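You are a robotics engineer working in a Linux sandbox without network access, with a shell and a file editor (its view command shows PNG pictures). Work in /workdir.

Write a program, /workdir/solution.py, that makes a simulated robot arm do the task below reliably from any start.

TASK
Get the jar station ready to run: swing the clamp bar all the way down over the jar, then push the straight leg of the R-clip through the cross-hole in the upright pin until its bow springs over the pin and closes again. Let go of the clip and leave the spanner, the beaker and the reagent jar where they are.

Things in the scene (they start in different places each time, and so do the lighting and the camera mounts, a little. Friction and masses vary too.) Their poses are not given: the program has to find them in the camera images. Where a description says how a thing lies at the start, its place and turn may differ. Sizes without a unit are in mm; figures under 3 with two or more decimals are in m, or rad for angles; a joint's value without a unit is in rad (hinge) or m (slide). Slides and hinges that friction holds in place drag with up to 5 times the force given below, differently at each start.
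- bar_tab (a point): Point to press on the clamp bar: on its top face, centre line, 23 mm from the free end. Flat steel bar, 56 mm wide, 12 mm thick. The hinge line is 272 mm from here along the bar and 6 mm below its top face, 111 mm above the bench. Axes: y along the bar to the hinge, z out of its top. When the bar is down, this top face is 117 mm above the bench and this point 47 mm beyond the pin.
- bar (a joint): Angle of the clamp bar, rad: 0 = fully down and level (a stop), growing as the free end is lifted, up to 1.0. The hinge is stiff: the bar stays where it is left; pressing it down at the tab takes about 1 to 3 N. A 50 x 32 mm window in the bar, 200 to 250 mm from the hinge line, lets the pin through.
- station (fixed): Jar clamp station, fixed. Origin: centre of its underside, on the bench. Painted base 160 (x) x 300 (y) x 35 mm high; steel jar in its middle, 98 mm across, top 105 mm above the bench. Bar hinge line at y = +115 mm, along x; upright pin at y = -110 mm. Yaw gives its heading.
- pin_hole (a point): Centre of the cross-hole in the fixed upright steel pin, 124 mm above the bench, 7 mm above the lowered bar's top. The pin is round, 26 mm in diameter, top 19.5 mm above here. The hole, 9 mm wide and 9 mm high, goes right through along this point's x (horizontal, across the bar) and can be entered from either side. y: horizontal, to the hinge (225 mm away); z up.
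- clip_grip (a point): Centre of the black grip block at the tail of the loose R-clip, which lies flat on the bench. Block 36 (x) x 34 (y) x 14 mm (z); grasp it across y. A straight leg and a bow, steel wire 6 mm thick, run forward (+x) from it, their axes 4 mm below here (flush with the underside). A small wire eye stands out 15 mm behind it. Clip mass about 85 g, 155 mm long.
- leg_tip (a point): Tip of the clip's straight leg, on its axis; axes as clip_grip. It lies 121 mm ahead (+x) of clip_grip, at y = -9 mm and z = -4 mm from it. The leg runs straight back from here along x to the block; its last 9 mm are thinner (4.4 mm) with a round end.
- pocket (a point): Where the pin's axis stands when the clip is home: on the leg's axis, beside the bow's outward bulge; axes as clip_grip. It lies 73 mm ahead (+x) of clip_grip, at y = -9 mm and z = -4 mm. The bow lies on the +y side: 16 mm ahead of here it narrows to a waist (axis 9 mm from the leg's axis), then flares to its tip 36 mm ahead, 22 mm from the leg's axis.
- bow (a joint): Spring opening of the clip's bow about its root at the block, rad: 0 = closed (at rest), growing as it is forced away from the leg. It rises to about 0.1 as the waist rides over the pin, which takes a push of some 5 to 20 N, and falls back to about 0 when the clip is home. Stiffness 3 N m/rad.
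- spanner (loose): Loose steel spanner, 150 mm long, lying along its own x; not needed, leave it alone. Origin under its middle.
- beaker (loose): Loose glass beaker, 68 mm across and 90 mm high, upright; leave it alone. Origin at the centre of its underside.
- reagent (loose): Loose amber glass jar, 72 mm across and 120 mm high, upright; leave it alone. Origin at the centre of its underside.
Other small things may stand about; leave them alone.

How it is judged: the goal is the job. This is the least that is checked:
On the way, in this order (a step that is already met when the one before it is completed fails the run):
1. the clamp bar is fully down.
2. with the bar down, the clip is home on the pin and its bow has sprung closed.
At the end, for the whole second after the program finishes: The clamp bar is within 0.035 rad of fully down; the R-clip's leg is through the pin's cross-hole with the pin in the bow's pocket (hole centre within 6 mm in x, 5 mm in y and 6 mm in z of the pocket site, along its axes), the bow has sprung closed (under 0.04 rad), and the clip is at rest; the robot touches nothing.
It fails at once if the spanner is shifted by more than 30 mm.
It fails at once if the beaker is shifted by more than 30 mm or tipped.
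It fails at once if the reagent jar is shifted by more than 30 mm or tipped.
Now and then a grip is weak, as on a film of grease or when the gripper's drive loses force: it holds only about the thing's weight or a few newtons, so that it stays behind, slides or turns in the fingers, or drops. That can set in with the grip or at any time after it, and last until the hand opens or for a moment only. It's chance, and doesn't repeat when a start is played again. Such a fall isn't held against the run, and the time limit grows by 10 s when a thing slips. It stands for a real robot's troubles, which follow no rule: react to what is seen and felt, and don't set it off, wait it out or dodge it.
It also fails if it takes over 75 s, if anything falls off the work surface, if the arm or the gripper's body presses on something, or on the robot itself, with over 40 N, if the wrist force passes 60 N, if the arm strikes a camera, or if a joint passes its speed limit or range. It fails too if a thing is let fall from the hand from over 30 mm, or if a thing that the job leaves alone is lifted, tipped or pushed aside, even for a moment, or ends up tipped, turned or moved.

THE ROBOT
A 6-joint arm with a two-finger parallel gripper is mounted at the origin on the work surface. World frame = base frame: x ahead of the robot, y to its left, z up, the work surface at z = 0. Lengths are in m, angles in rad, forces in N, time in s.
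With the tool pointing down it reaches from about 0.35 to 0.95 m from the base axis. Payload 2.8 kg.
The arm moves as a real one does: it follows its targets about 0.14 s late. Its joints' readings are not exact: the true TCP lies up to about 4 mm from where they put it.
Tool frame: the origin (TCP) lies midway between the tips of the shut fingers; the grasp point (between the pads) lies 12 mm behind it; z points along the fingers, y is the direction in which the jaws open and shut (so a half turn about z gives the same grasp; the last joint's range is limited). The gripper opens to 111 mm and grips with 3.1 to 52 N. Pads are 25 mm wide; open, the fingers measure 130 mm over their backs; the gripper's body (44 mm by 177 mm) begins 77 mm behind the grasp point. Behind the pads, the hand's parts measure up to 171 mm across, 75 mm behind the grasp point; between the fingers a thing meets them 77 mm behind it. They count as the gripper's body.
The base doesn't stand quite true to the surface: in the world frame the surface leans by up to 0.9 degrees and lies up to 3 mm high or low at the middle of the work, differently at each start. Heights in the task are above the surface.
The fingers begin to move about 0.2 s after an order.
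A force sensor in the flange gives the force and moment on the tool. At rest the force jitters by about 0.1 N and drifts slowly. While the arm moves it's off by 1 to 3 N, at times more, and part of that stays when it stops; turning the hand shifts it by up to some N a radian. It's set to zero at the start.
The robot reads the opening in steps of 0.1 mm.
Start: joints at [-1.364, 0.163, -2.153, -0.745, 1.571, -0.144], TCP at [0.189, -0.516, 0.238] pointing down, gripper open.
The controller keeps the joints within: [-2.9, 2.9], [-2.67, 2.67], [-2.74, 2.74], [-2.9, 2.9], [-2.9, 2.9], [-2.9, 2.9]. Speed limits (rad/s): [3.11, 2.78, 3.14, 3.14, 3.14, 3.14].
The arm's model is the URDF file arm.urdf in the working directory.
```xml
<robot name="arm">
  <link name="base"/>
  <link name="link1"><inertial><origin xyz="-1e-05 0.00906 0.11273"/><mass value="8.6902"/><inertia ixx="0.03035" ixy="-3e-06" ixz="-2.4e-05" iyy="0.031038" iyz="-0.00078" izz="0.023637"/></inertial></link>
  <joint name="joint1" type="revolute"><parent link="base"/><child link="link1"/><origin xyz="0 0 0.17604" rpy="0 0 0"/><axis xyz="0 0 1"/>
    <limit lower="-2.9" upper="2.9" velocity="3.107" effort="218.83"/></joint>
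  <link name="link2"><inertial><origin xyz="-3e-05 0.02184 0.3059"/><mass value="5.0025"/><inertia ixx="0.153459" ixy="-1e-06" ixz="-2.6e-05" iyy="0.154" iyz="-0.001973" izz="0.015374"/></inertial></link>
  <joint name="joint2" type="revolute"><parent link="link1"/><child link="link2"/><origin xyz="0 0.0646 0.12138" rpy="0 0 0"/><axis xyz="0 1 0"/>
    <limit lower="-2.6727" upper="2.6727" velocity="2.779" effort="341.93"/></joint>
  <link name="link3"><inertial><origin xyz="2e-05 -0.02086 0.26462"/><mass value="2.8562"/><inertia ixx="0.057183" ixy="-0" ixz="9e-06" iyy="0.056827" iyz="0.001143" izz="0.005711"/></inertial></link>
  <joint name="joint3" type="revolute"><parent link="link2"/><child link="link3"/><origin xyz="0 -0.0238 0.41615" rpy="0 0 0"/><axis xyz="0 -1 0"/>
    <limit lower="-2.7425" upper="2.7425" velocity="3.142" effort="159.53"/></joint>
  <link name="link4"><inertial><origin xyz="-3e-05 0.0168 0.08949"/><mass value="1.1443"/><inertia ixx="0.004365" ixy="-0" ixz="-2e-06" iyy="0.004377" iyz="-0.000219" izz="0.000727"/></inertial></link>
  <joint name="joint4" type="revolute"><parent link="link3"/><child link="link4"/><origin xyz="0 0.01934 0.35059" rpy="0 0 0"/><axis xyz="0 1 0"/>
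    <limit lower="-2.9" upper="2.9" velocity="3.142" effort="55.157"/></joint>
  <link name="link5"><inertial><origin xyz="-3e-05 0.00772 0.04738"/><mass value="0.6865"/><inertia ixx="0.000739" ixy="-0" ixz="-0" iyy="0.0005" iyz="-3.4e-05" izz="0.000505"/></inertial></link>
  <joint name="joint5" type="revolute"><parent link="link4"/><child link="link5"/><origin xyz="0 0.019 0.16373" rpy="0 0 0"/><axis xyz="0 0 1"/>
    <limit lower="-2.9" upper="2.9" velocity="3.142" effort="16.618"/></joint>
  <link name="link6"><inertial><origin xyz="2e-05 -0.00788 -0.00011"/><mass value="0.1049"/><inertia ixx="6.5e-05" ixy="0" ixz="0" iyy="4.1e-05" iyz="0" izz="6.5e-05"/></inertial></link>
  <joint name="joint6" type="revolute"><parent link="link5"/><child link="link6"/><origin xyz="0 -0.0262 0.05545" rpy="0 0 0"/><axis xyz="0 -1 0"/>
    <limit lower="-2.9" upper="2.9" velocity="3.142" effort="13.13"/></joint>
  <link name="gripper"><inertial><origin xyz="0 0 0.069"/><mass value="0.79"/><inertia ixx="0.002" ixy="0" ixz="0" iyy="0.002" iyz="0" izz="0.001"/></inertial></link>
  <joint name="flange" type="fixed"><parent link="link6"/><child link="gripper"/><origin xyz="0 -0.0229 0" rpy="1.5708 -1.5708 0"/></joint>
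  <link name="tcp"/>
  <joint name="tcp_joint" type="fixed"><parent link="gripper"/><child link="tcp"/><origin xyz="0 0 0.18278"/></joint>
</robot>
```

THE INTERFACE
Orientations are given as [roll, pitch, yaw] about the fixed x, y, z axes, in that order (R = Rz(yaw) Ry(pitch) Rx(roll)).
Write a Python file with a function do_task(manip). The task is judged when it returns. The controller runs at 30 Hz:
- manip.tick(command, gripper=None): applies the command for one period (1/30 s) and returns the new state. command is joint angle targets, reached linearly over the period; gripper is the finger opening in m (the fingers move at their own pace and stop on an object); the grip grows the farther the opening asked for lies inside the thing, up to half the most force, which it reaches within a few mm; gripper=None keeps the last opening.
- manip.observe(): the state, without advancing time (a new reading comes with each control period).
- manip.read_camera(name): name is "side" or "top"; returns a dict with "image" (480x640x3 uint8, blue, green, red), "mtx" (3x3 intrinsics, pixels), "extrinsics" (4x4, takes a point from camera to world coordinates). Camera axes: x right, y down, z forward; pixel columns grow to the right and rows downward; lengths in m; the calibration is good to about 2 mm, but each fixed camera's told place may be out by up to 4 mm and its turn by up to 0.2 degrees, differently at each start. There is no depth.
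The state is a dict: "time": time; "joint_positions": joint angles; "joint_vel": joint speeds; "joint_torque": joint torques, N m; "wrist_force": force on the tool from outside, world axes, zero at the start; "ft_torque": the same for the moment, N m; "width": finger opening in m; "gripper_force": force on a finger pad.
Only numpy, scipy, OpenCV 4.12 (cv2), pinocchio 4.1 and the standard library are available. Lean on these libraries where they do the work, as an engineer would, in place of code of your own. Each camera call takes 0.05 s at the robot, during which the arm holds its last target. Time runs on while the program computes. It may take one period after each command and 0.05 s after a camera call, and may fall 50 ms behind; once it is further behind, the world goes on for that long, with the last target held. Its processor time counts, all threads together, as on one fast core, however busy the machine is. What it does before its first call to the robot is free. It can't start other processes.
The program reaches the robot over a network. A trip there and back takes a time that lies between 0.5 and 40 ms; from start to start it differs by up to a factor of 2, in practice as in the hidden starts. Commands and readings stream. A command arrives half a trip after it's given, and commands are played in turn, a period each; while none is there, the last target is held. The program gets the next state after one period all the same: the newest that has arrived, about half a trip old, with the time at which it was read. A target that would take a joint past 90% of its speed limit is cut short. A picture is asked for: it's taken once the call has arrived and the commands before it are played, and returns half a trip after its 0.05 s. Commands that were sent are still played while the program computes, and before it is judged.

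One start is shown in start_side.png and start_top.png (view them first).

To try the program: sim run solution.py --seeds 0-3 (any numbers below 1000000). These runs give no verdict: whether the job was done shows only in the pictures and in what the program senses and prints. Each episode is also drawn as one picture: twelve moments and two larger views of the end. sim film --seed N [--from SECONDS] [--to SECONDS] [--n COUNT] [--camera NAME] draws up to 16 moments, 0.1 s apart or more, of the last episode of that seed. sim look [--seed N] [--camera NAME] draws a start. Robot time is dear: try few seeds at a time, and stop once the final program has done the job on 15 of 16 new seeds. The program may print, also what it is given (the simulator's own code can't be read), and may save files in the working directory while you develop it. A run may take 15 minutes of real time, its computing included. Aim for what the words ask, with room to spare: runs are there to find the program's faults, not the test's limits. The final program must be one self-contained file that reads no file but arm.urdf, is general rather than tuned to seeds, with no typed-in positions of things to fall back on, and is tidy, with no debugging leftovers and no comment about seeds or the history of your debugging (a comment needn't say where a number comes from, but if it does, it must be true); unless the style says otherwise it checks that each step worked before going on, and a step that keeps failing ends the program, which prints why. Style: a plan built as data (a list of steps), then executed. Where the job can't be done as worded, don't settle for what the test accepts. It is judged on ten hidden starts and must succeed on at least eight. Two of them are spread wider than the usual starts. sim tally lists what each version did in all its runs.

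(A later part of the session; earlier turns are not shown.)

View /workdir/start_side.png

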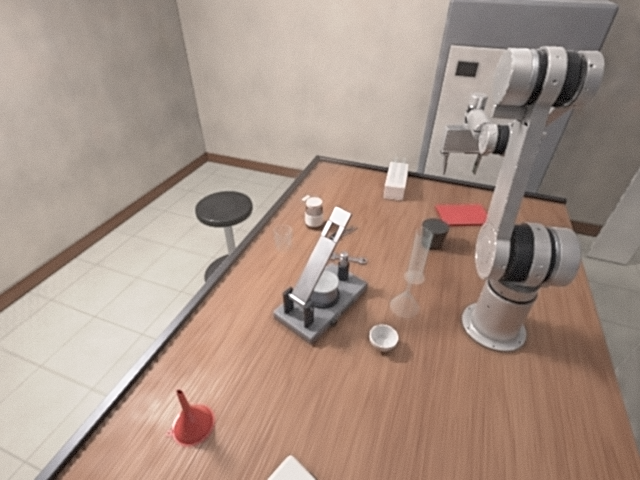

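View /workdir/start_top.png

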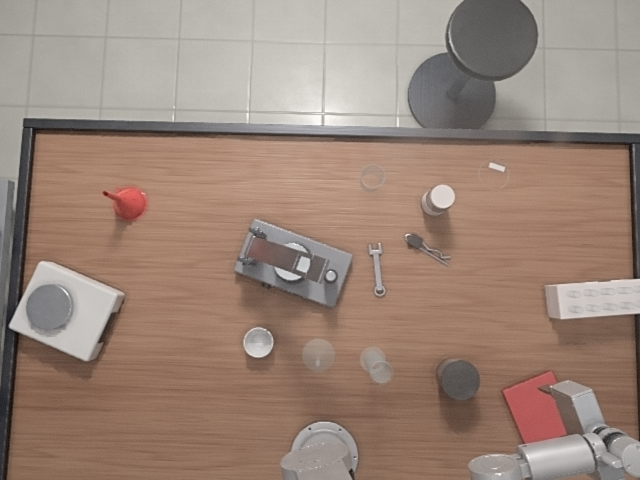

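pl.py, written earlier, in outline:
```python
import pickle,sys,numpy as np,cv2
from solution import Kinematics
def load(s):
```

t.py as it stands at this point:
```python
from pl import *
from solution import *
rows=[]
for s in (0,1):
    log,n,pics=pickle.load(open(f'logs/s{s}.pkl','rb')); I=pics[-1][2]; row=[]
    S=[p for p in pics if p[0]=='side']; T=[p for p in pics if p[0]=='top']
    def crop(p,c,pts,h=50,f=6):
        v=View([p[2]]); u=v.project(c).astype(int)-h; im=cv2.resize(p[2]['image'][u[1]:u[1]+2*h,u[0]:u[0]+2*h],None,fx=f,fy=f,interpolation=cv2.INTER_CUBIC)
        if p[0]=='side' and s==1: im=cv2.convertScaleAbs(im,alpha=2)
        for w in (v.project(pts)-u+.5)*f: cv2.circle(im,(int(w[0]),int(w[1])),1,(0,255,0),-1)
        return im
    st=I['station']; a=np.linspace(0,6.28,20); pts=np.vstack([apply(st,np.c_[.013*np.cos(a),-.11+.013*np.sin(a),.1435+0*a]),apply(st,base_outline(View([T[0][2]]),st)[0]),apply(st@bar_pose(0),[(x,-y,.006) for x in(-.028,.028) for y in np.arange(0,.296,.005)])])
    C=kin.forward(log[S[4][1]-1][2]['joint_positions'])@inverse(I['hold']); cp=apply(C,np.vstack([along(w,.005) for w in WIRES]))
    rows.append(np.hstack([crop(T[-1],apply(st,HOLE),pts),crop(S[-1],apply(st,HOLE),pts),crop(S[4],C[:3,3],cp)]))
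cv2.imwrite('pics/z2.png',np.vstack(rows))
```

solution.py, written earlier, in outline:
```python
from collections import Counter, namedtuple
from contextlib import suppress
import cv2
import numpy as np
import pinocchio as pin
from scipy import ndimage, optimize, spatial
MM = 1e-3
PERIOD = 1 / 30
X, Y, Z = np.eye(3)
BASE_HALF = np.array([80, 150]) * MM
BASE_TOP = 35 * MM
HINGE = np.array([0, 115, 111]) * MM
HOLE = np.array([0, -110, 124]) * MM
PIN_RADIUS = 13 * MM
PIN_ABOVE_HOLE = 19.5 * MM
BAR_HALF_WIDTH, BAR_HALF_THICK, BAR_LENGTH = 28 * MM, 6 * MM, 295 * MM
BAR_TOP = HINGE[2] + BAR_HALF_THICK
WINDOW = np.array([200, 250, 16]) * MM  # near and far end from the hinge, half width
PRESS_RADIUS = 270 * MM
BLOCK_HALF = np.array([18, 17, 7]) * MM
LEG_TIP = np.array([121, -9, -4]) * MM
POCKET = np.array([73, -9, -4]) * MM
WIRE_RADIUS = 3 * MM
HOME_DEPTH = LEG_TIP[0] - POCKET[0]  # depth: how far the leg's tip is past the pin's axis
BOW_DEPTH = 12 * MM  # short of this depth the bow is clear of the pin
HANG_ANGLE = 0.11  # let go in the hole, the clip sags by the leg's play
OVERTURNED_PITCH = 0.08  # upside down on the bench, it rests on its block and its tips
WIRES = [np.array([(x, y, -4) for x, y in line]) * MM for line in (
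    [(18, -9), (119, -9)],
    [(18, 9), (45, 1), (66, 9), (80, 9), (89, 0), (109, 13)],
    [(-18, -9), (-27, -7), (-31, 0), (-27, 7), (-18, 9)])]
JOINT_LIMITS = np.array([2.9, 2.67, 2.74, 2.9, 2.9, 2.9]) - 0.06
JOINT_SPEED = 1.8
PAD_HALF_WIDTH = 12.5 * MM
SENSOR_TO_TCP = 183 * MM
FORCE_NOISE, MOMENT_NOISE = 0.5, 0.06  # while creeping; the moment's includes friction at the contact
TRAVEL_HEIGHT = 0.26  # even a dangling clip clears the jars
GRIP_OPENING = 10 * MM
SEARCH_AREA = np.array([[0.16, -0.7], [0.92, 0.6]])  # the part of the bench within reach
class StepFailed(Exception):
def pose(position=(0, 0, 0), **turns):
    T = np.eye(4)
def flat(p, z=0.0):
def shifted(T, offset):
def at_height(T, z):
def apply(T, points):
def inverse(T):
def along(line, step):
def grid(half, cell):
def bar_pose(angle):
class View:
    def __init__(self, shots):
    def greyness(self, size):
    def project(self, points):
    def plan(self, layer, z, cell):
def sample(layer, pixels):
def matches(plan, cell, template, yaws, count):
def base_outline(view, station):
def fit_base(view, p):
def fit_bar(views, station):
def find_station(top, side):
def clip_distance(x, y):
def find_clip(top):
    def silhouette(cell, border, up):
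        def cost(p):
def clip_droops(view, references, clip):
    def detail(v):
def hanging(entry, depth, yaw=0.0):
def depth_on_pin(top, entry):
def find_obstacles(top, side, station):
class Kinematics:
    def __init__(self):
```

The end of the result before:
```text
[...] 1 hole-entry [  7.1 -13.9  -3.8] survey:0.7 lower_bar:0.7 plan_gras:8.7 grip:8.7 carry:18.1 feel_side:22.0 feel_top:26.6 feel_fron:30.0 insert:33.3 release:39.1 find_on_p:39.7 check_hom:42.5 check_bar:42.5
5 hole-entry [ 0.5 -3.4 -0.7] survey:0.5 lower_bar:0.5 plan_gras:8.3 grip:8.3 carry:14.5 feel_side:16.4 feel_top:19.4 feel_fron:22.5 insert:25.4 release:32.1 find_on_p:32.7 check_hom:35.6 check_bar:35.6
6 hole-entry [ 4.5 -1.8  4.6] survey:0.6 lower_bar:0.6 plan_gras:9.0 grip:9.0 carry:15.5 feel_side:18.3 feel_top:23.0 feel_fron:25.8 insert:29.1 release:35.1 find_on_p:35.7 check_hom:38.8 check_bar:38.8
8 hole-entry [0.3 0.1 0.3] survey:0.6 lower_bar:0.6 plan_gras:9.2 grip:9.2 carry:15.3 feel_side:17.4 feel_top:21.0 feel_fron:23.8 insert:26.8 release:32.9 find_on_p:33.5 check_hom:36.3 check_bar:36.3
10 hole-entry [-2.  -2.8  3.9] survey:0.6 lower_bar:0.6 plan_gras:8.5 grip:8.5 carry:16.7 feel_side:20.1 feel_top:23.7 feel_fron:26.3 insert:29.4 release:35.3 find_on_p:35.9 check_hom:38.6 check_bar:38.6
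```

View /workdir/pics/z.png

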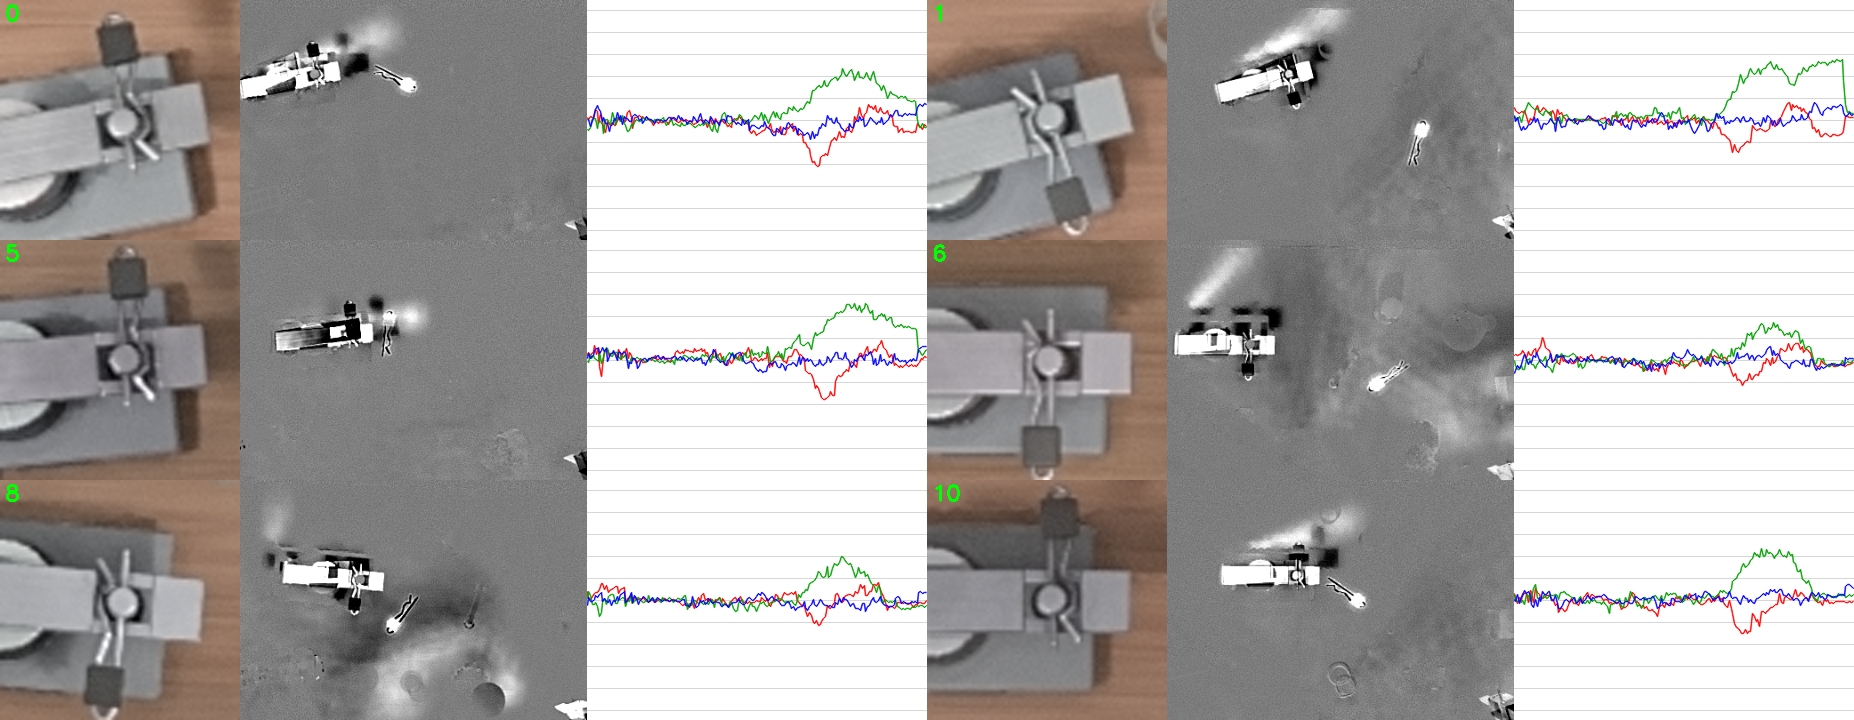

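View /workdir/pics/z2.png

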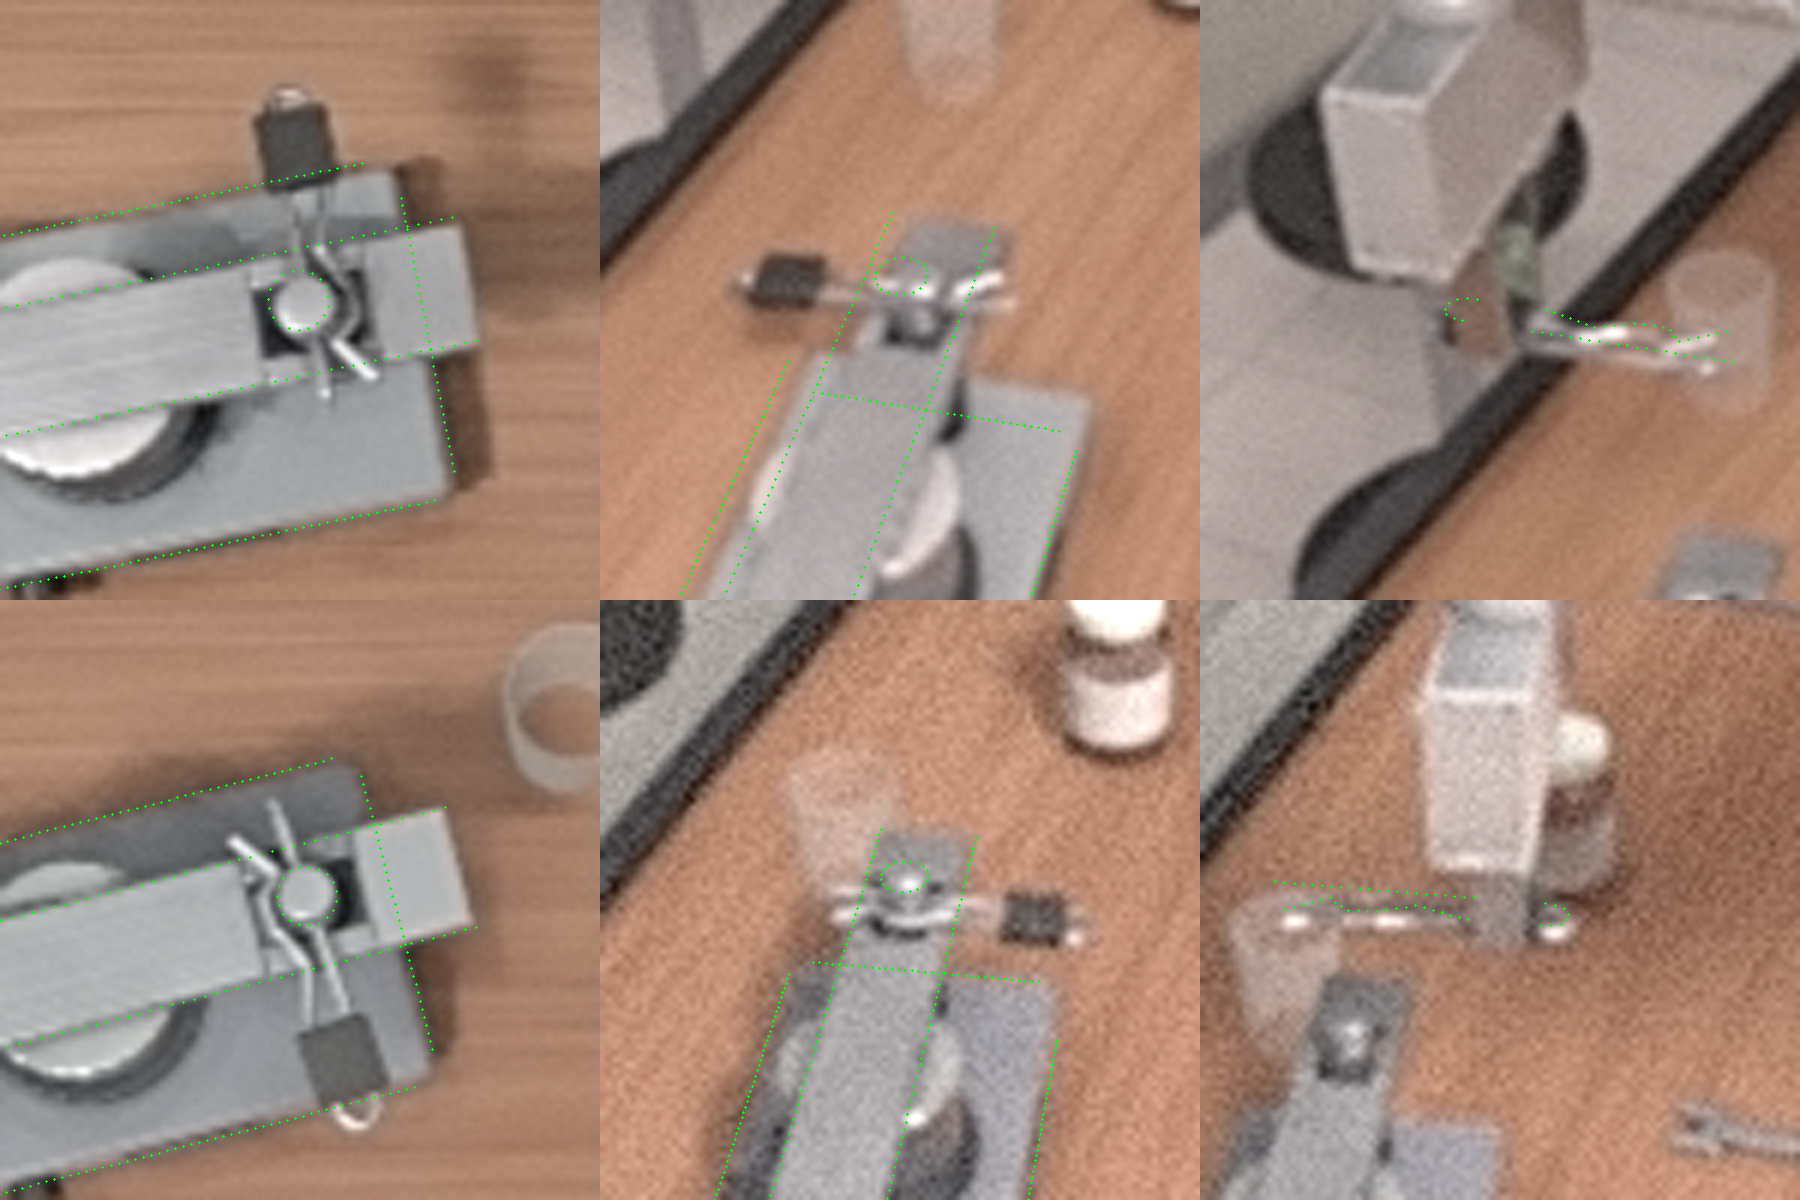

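```bash
cd /workdir; python3 pl.py 1 12 40; cat > t.py <<'E'
from pl import *
from solution import *
D,n,pics=load(10); S=[p[2] for p in pics if p[0]=='side']; T=[p[2] for p in pics if p[0]=='top']
row=[]
for c in ((.265,-.133,.1),(.8,-.12,.05)):
    r=[]
    for sh in (T[:2],T[-2:]):
        v=View(sh); u=v.project(c).astype(int); r.append(v.light[u[1]-30:u[1]+30,u[0]-30:u[0]+30])
    print(cv2.phaseCorrelate(r[0].copy(),r[1].copy()))
    row.append(np.hstack([cv2.resize(np.clip(x,0,255).astype(np.uint8),None,fx=7,fy=7,interpolation=2) for x in ((r[0]-100)*3,(r[1]-100)*3,128+8*(r[1]-r[0]))]))
cv2.imwrite('pics/z2.png',np.vstack(row))
for s in (0,1,5,6,8,10):
    D,n,pics=load(s); N={t:j for j,t in n}; print(s,[round(D['w'][N[k]],2) for k in ('carry','feel_side','feel_top','insert','release')])
    log=pickle.load(open(f'logs/s{s}.pkl','rb'))[0]
    print('  min joint4 clearance from cylinder', min(np.linalg.norm(np.maximum([np.linalg.norm((w:=(kin.forward(l[2]['joint_positions']),kin.data.oMi[4].translation)[1])[:2]-[.265,-.133])-.03,w[2]-.21],0)) for l in log).round(3))
E
python3 t.py
```

View /workdir/pics/z.png

View /workdir/pics/z2.png

```text
((-0.3063710648400182, 1.0539048373609603), 0.9742132314046223)
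((0.006015373093600118, -0.009120739815632106), 0.6247791157828437)
0 [np.float64(33.92), np.float64(33.92), np.float64(33.92), np.float64(33.81), np.float64(33.81)]
  min joint4 clearance from cylinder 0.15
1 [np.float64(34.56), np.float64(34.56), np.float64(34.56), np.float64(34.34), np.float64(34.45)]
  min joint4 clearance from cylinder 0.081
5 [np.float64(33.92), np.float64(33.92), np.float64(33.92), np.float64(33.81), np.float64(33.81)]
  min joint4 clearance from cylinder 0.207
6 [np.float64(33.81), np.float64(33.81), np.float64(33.81), np.float64(33.81), np.float64(33.81)]
  min joint4 clearance from cylinder 0.1
8 [np.float64(33.81), np.float64(33.81), np.float64(33.81), np.float64(33.71), np.float64(33.71)]
  min joint4 clearance from cylinder 0.103
10 [np.float64(33.6), np.float64(33.6), np.float64(33.6), np.float64(33.6), np.float64(33.6)]
  min joint4 clearance from cylinder 0.095
```

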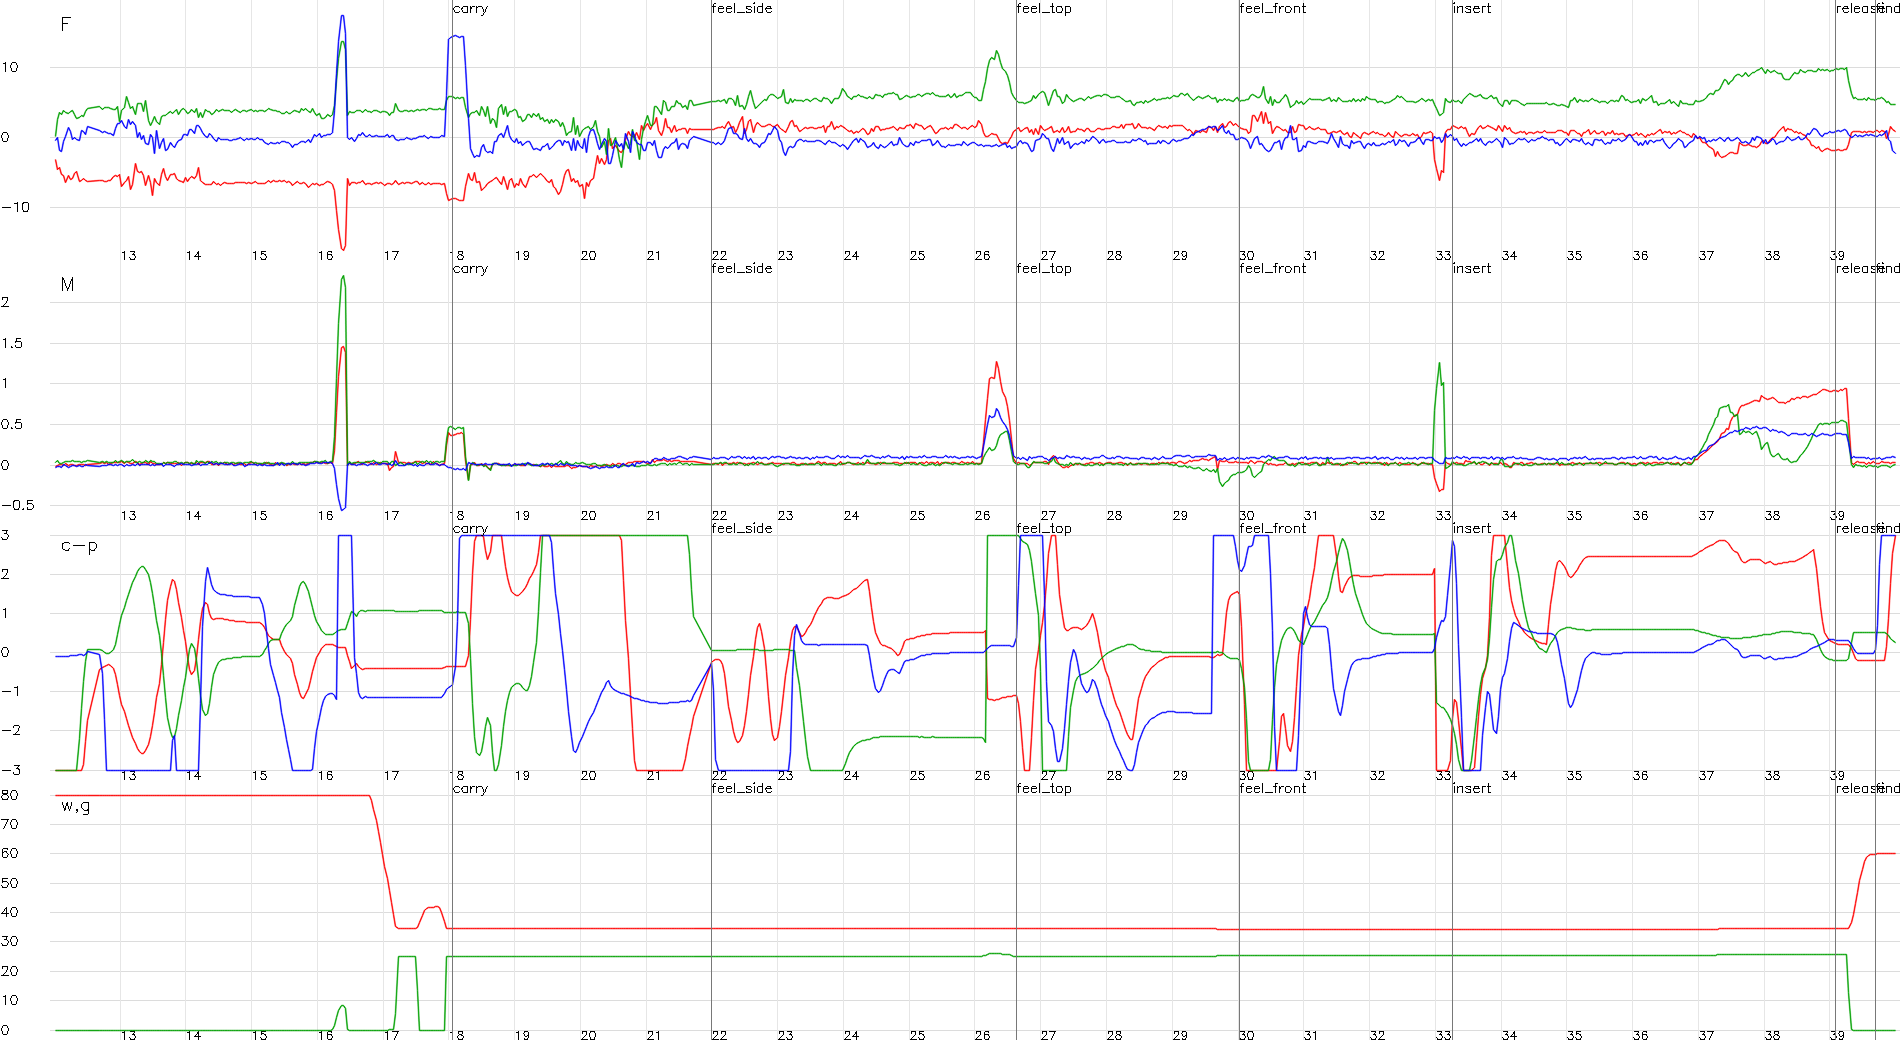

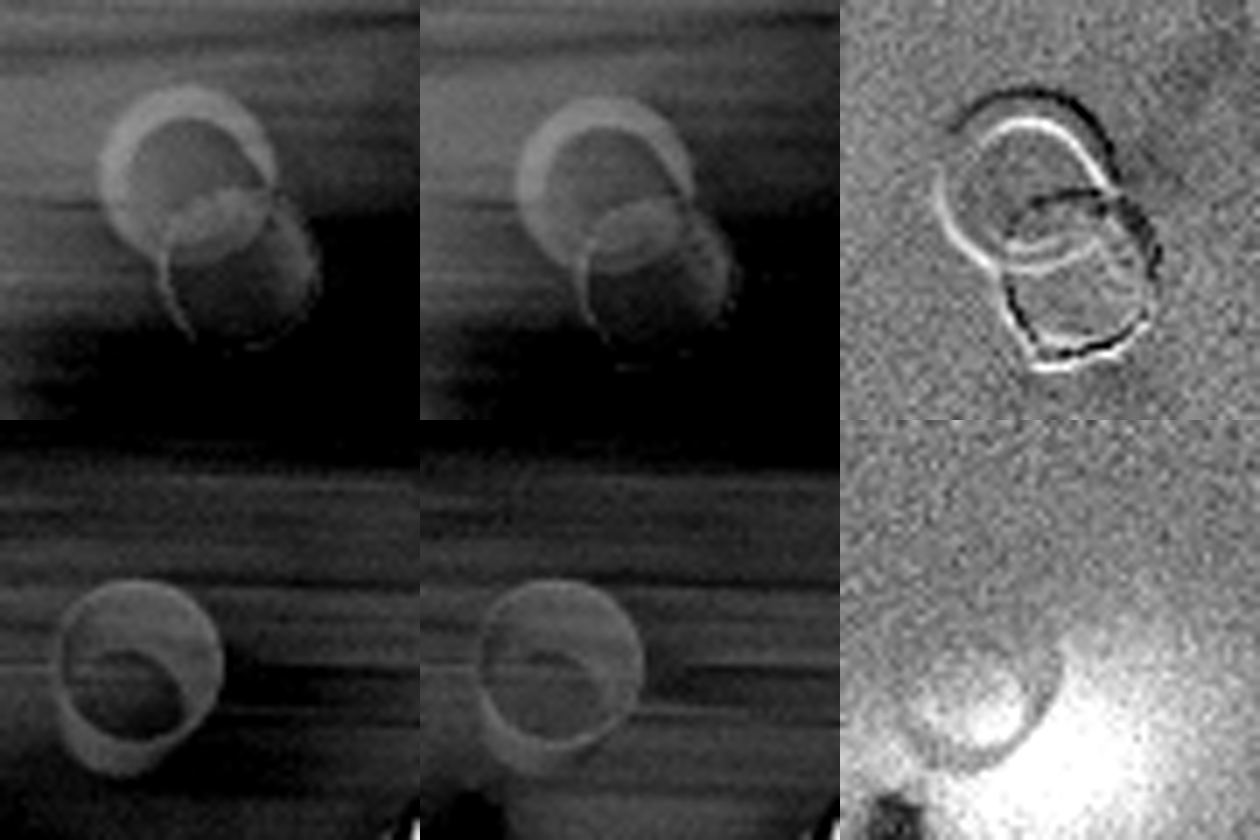

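```bash
cd /workdir; sim film --seed 10 --from 10 --to 20 --n 16 --camera side; cat > t.py <<'E'
from pl import *
from solution import *
np.set_printoptions(precision=3,suppress=True,linewidth=200)
log,n,pics=pickle.load(open(f'logs/s10.pkl','rb'))
for l in log[::6]:
    if 9<l[2]['time']<21 or l[2]['time']>35:
        T=kin.forward(l[2]['joint_positions']); W=kin.data.oMi[4].homogeneous
        print('%.1f'%l[2]['time'],T[:3,3],W[:3,3],'cyl top in j4',apply(inverse(W),(.265,-.133,.2)),'in tool',apply(inverse(T),(.265,-.133,.2)))
S=[p for p in pics if p[0]=='side']
cv2.imwrite('pics/z2.png',np.hstack([cv2.resize(S[i][2]['image'][200:330,380:460],None,fx=5,fy=5,interpolation=2) for i in (0,2,4,6)]))
E
python3 t.py
```

```text
picture: /workdir/pics/part_0_10.png
9.0 [ 0.57  -0.029  0.172] [ 0.35  -0.006  0.402] cyl top in j4 [ 0.202 -0.141 -0.061] in tool [-0.307  0.098 -0.03 ]
9.2 [ 0.567 -0.028  0.174] [ 0.351 -0.006  0.408] cyl top in j4 [ 0.209 -0.141 -0.058] in tool [-0.304  0.099 -0.023]
9.4 [ 0.568 -0.029  0.216] [ 0.352 -0.006  0.45 ] cyl top in j4 [ 0.25  -0.141 -0.059] in tool [-0.305  0.098  0.019]
9.6 [ 0.57  -0.029  0.257] [ 0.35  -0.006  0.488] cyl top in j4 [ 0.287 -0.141 -0.061] in tool [-0.307  0.098  0.056]
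9.8 [ 0.568 -0.029  0.259] [ 0.35  -0.006  0.491] cyl top in j4 [ 0.291 -0.141 -0.059] in tool [-0.305  0.1    0.06 ]
10.0 [ 0.566 -0.035  0.258] [ 0.35  -0.007  0.492] cyl top in j4 [ 0.292 -0.14  -0.057] in tool [-0.294  0.116  0.063]
10.2 [ 0.56  -0.051  0.255] [ 0.35  -0.011  0.492] cyl top in j4 [ 0.293 -0.137 -0.052] in tool [-0.262  0.154  0.07 ]
10.4 [ 0.55  -0.076  0.252] [ 0.35  -0.017  0.492] cyl top in j4 [ 0.294 -0.132 -0.043] in tool [-0.203  0.198  0.08 ]
10.6 [ 0.536 -0.107  0.249] [ 0.349 -0.024  0.492] cyl top in j4 [ 0.295 -0.126 -0.032] in tool [-0.128  0.228  0.089]
10.8 [ 0.521 -0.138  0.25 ] [ 0.348 -0.032  0.492] cyl top in j4 [ 0.296 -0.119 -0.022] in tool [-0.058  0.236  0.093]
11.0 [ 0.507 -0.163  0.253] [ 0.347 -0.039  0.493] cyl top in j4 [ 0.297 -0.114 -0.013] in tool [-0.007  0.232  0.094]
11.2 [ 0.499 -0.179  0.256] [ 0.347 -0.043  0.493] cyl top in j4 [ 0.298 -0.11  -0.007] in tool [0.024 0.225 0.092]
11.4 [ 0.495 -0.186  0.257] [ 0.346 -0.045  0.493] cyl top in j4 [ 0.298 -0.108 -0.004] in tool [0.037 0.222 0.091]
11.8 [ 0.494 -0.188  0.259] [ 0.346 -0.045  0.495] cyl top in j4 [ 0.299 -0.108 -0.004] in tool [0.039 0.222 0.092]
12.0 [ 0.498 -0.189  0.249] [ 0.345 -0.045  0.48 ] cyl top in j4 [ 0.285 -0.108 -0.011] in tool [0.048 0.226 0.079]
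12.2 [ 0.499 -0.189  0.188] [ 0.346 -0.045  0.419] cyl top in j4 [ 0.224 -0.108 -0.021] in tool [0.079 0.227 0.026]
12.4 [ 0.499 -0.189  0.106] [ 0.348 -0.046  0.339] cyl top in j4 [ 0.146 -0.108 -0.032] in tool [ 0.118  0.226 -0.043]
12.6 [ 0.496 -0.188  0.047] [ 0.348 -0.045  0.283] cyl top in j4 [ 0.091 -0.108 -0.039] in tool [ 0.145  0.224 -0.091]
12.8 [ 0.496 -0.189  0.036] [ 0.347 -0.045  0.27 ] cyl top in j4 [ 0.077 -0.108 -0.041] in tool [ 0.152  0.224 -0.103]
13.0 [ 0.497 -0.189  0.03 ] [ 0.346 -0.045  0.263] cyl top in j4 [ 0.07  -0.108 -0.041] in tool [ 0.156  0.223 -0.109]
13.2 [ 0.492 -0.187  0.013] [ 0.345 -0.044  0.25 ] cyl top in j4 [ 0.057 -0.108 -0.041] in tool [ 0.161  0.221 -0.12 ]
13.4 [ 0.492 -0.187  0.013] [ 0.345 -0.044  0.249] cyl top in j4 [ 0.057 -0.108 -0.041] in tool [ 0.162  0.221 -0.121]
13.6 [ 0.492 -0.187  0.013] [ 0.345 -0.044  0.249] cyl top in j4 [ 0.057 -0.108 -0.041] in tool [ 0.162  0.221 -0.121]
13.8 [ 0.492 -0.187  0.013] [ 0.345 -0.044  0.249] cyl top in j4 [ 0.057 -0.108 -0.041] in tool [ 0.162  0.221 -0.121]
14.0 [ 0.493 -0.188  0.014] [ 0.345 -0.044  0.25 ] cyl top in j4 [ 0.057 -0.108 -0.041] in tool [ 0.161  0.221 -0.121]
14.2 [ 0.493 -0.188  0.015] [ 0.345 -0.045  0.25 ] cyl top in j4 [ 0.058 -0.108 -0.041] in tool [ 0.161  0.221 -0.12 ]
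14.4 [ 0.495 -0.188  0.016] [ 0.345 -0.045  0.25 ] cyl top in j4 [ 0.058 -0.108 -0.042] in tool [ 0.162  0.222 -0.12 ]
14.6 [ 0.496 -0.188  0.016] [ 0.346 -0.045  0.25 ] cyl top in j4 [ 0.057 -0.108 -0.042] in tool [ 0.162  0.222 -0.12 ]
14.8 [ 0.495 -0.188  0.014] [ 0.345 -0.045  0.248] cyl top in j4 [ 0.056 -0.108 -0.043] in tool [ 0.163  0.222 -0.122]
15.0 [ 0.494 -0.188  0.011] [ 0.345 -0.045  0.246] cyl top in j4 [ 0.054 -0.108 -0.043] in tool [ 0.163  0.222 -0.124]
15.2 [ 0.494 -0.188  0.01 ] [ 0.345 -0.045  0.245] cyl top in j4 [ 0.053 -0.108 -0.043] in tool [ 0.164  0.222 -0.125]
15.4 [ 0.494 -0.188  0.009] [ 0.345 -0.045  0.244] cyl top in j4 [ 0.052 -0.108 -0.043] in tool [ 0.165  0.222 -0.125]
15.6 [ 0.494 -0.188  0.008] [ 0.345 -0.045  0.243] cyl top in j4 [ 0.05  -0.108 -0.043] in tool [ 0.165  0.222 -0.126]
15.8 [ 0.494 -0.188  0.008] [ 0.345 -0.045  0.242] cyl top in j4 [ 0.05  -0.108 -0.043] in tool [ 0.165  0.222 -0.127]
16.0 [ 0.495 -0.188  0.011] [ 0.346 -0.045  0.245] cyl top in j4 [ 0.053 -0.108 -0.043] in tool [ 0.164  0.222 -0.124]
16.2 [ 0.495 -0.188  0.011] [ 0.346 -0.045  0.245] cyl top in j4 [ 0.053 -0.108 -0.043] in tool [ 0.164  0.222 -0.124]
16.4 [ 0.495 -0.188  0.011] [ 0.346 -0.045  0.245] cyl top in j4 [ 0.053 -0.108 -0.043] in tool [ 0.164  0.222 -0.124]
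16.6 [ 0.495 -0.188  0.011] [ 0.346 -0.045  0.245] cyl top in j4 [ 0.053 -0.108 -0.043] in tool [ 0.164  0.222 -0.124]
16.8 [ 0.495 -0.188  0.011] [ 0.346 -0.045  0.245] cyl top in j4 [ 0.053 -0.108 -0.043] in tool [ 0.164  0.222 -0.124]
17.0 [ 0.492 -0.187  0.013] [ 0.346 -0.045  0.25 ] cyl top in j4 [ 0.058 -0.108 -0.042] in tool [ 0.161  0.221 -0.12 ]
17.2 [ 0.492 -0.187  0.058] [ 0.346 -0.045  0.296] cyl top in j4 [ 0.103 -0.108 -0.034] in tool [ 0.138  0.221 -0.08 ]
17.4 [ 0.49  -0.187  0.137] [ 0.345 -0.044  0.375] cyl top in j4 [ 0.181 -0.108 -0.019] in tool [ 0.098  0.219 -0.012]
17.6 [ 0.493 -0.187  0.216] [ 0.344 -0.044  0.452] cyl top in j4 [ 0.256 -0.108 -0.009] in tool [0.06  0.22  0.054]
17.8 [ 0.493 -0.187  0.254] [ 0.344 -0.044  0.489] cyl top in j4 [ 0.293 -0.108 -0.003] in tool [0.042 0.22  0.086]
18.0 [ 0.493 -0.187  0.258] [ 0.345 -0.045  0.494] cyl top in j4 [ 0.298 -0.108 -0.002] in tool [0.039 0.22  0.091]
18.2 [ 0.498 -0.185  0.26 ] [ 0.346 -0.045  0.494] cyl top in j4 [ 0.298 -0.108 -0.008] in tool [0.033 0.227 0.091]
18.4 [ 0.52  -0.18   0.258] [ 0.35  -0.045  0.485] cyl top in j4 [ 0.288 -0.109 -0.034] in tool [0.016 0.252 0.084]
18.6 [ 0.554 -0.162  0.251] [ 0.356 -0.042  0.465] cyl top in j4 [ 0.263 -0.113 -0.067] in tool [-0.026  0.287  0.061]
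18.8 [ 0.593 -0.136  0.245] [ 0.362 -0.037  0.438] cyl top in j4 [ 0.226 -0.119 -0.101] in tool [-0.113  0.311  0.019]
19.0 [ 0.629 -0.104  0.246] [ 0.366 -0.03   0.409] cyl top in j4 [ 0.182 -0.124 -0.126] in tool [-0.226  0.288 -0.035]
19.2 [ 0.654 -0.073  0.252] [ 0.367 -0.024  0.384] cyl top in j4 [ 0.142 -0.13  -0.139] in tool [-0.32   0.219 -0.088]
19.4 [ 0.668 -0.05   0.259] [ 0.367 -0.019  0.367] cyl top in j4 [ 0.115 -0.133 -0.143] in tool [-0.368  0.145 -0.127]
19.6 [ 0.673 -0.039  0.263] [ 0.367 -0.017  0.359] cyl top in j4 [ 0.102 -0.135 -0.143] in tool [-0.384  0.103 -0.145]
19.8 [ 0.673 -0.033  0.264] [ 0.366 -0.015  0.356] cyl top in j4 [ 0.099 -0.136 -0.142] in tool [-0.386  0.095 -0.15 ]
20.1 [ 0.672 -0.03   0.262] [ 0.365 -0.013  0.355] cyl top in j4 [ 0.099 -0.138 -0.141] in tool [-0.385  0.095 -0.151]
20.3 [ 0.672 -0.029  0.257] [ 0.365 -0.012  0.347] cyl top in j4 [ 0.091 -0.138 -0.138] in tool [-0.382  0.095 -0.159]
20.5 [ 0.673 -0.029  0.214] [ 0.365 -0.012  0.305] cyl top in j4 [ 0.054 -0.138 -0.117] in tool [-0.361  0.095 -0.195]
20.7 [ 0.669 -0.029  0.168] [ 0.364 -0.012  0.265] cyl top in j4 [ 0.022 -0.138 -0.095] in tool [-0.339  0.096 -0.227]
20.9 [ 0.67  -0.029  0.168] [ 0.364 -0.012  0.261] cyl top in j4 [ 0.018 -0.138 -0.093] in tool [-0.337  0.096 -0.231]
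35.1 [0.647 0.006 0.133] [0.34  0.012 0.225] cyl top in j4 [-0.005 -0.154 -0.059] in tool [-0.3    0.131 -0.251]
35.3 [0.647 0.006 0.133] [0.34  0.012 0.225] cyl top in j4 [-0.005 -0.154 -0.059] in tool [-0.299  0.131 -0.251]
35.5 [0.647 0.006 0.133] [0.34  0.012 0.225] cyl top in j4 [-0.005 -0.154 -0.059] in tool [-0.299  0.131 -0.251]
35.7 [0.647 0.006 0.133] [0.34  0.012 0.225] cyl top in j4 [-0.005 -0.154 -0.059] in tool [-0.299  0.131 -0.251]
35.9 [0.647 0.006 0.133] [0.34  0.012 0.225] cyl top in j4 [-0.005 -0.154 -0.059] in tool [-0.299  0.131 -0.251]
36.1 [0.647 0.006 0.137] [0.339 0.012 0.228] cyl top in j4 [-0.002 -0.154 -0.06 ] in tool [-0.301  0.131 -0.248]
36.3 [0.647 0.006 0.17 ] [0.34  0.012 0.264] cyl top in j4 [ 0.029 -0.154 -0.078] in tool [-0.319  0.131 -0.217]
36.5 [0.647 0.006 0.233] [0.339 0.012 0.323] cyl top in j4 [ 0.08  -0.154 -0.107] in tool [-0.349  0.131 -0.167]
36.7 [0.645 0.006 0.263] [0.337 0.012 0.352] cyl top in j4 [ 0.106 -0.154 -0.12 ] in tool [-0.361  0.131 -0.141]
36.9 [0.646 0.002 0.26 ] [0.339 0.01  0.353] cyl top in j4 [ 0.108 -0.152 -0.12 ] in tool [-0.362  0.129 -0.138]
37.1 [ 0.644 -0.036  0.254] [ 0.341 -0.01   0.358] cyl top in j4 [ 0.117 -0.136 -0.117] in tool [-0.356  0.114 -0.127]
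37.3 [ 0.629 -0.124  0.254] [ 0.34  -0.057  0.375] cyl top in j4 [ 0.142 -0.096 -0.113] in tool [-0.346  0.077 -0.098]
37.5 [ 0.58  -0.249  0.257] [ 0.322 -0.128  0.404] cyl top in j4 [ 0.178 -0.034 -0.11 ] in tool [-0.335  0.016 -0.058]
37.7 [ 0.486 -0.375  0.263] [ 0.281 -0.203  0.439] cyl top in j4 [ 0.218  0.037 -0.114] in tool [-0.328 -0.057 -0.013]
37.9 [ 0.369 -0.461  0.272] [ 0.223 -0.26   0.473] cyl top in j4 [ 0.259  0.101 -0.123] in tool [-0.328 -0.124  0.029]
38.1 [ 0.267 -0.502  0.28 ] [ 0.169 -0.292  0.5  ] cyl top in j4 [ 0.293  0.144 -0.133] in tool [-0.331 -0.171  0.063]
38.3 [ 0.207 -0.514  0.286] [ 0.136 -0.304  0.515] cyl top in j4 [ 0.314  0.166 -0.138] in tool [-0.333 -0.195  0.083]
38.5 [ 0.19  -0.516  0.288] [ 0.126 -0.306  0.521] cyl top in j4 [ 0.321  0.172 -0.14 ] in tool [-0.334 -0.202  0.089]
```

View /workdir/pics/part_0_10.png

View /workdir/pics/z2.png

View /workdir/pics/film_28_10.png

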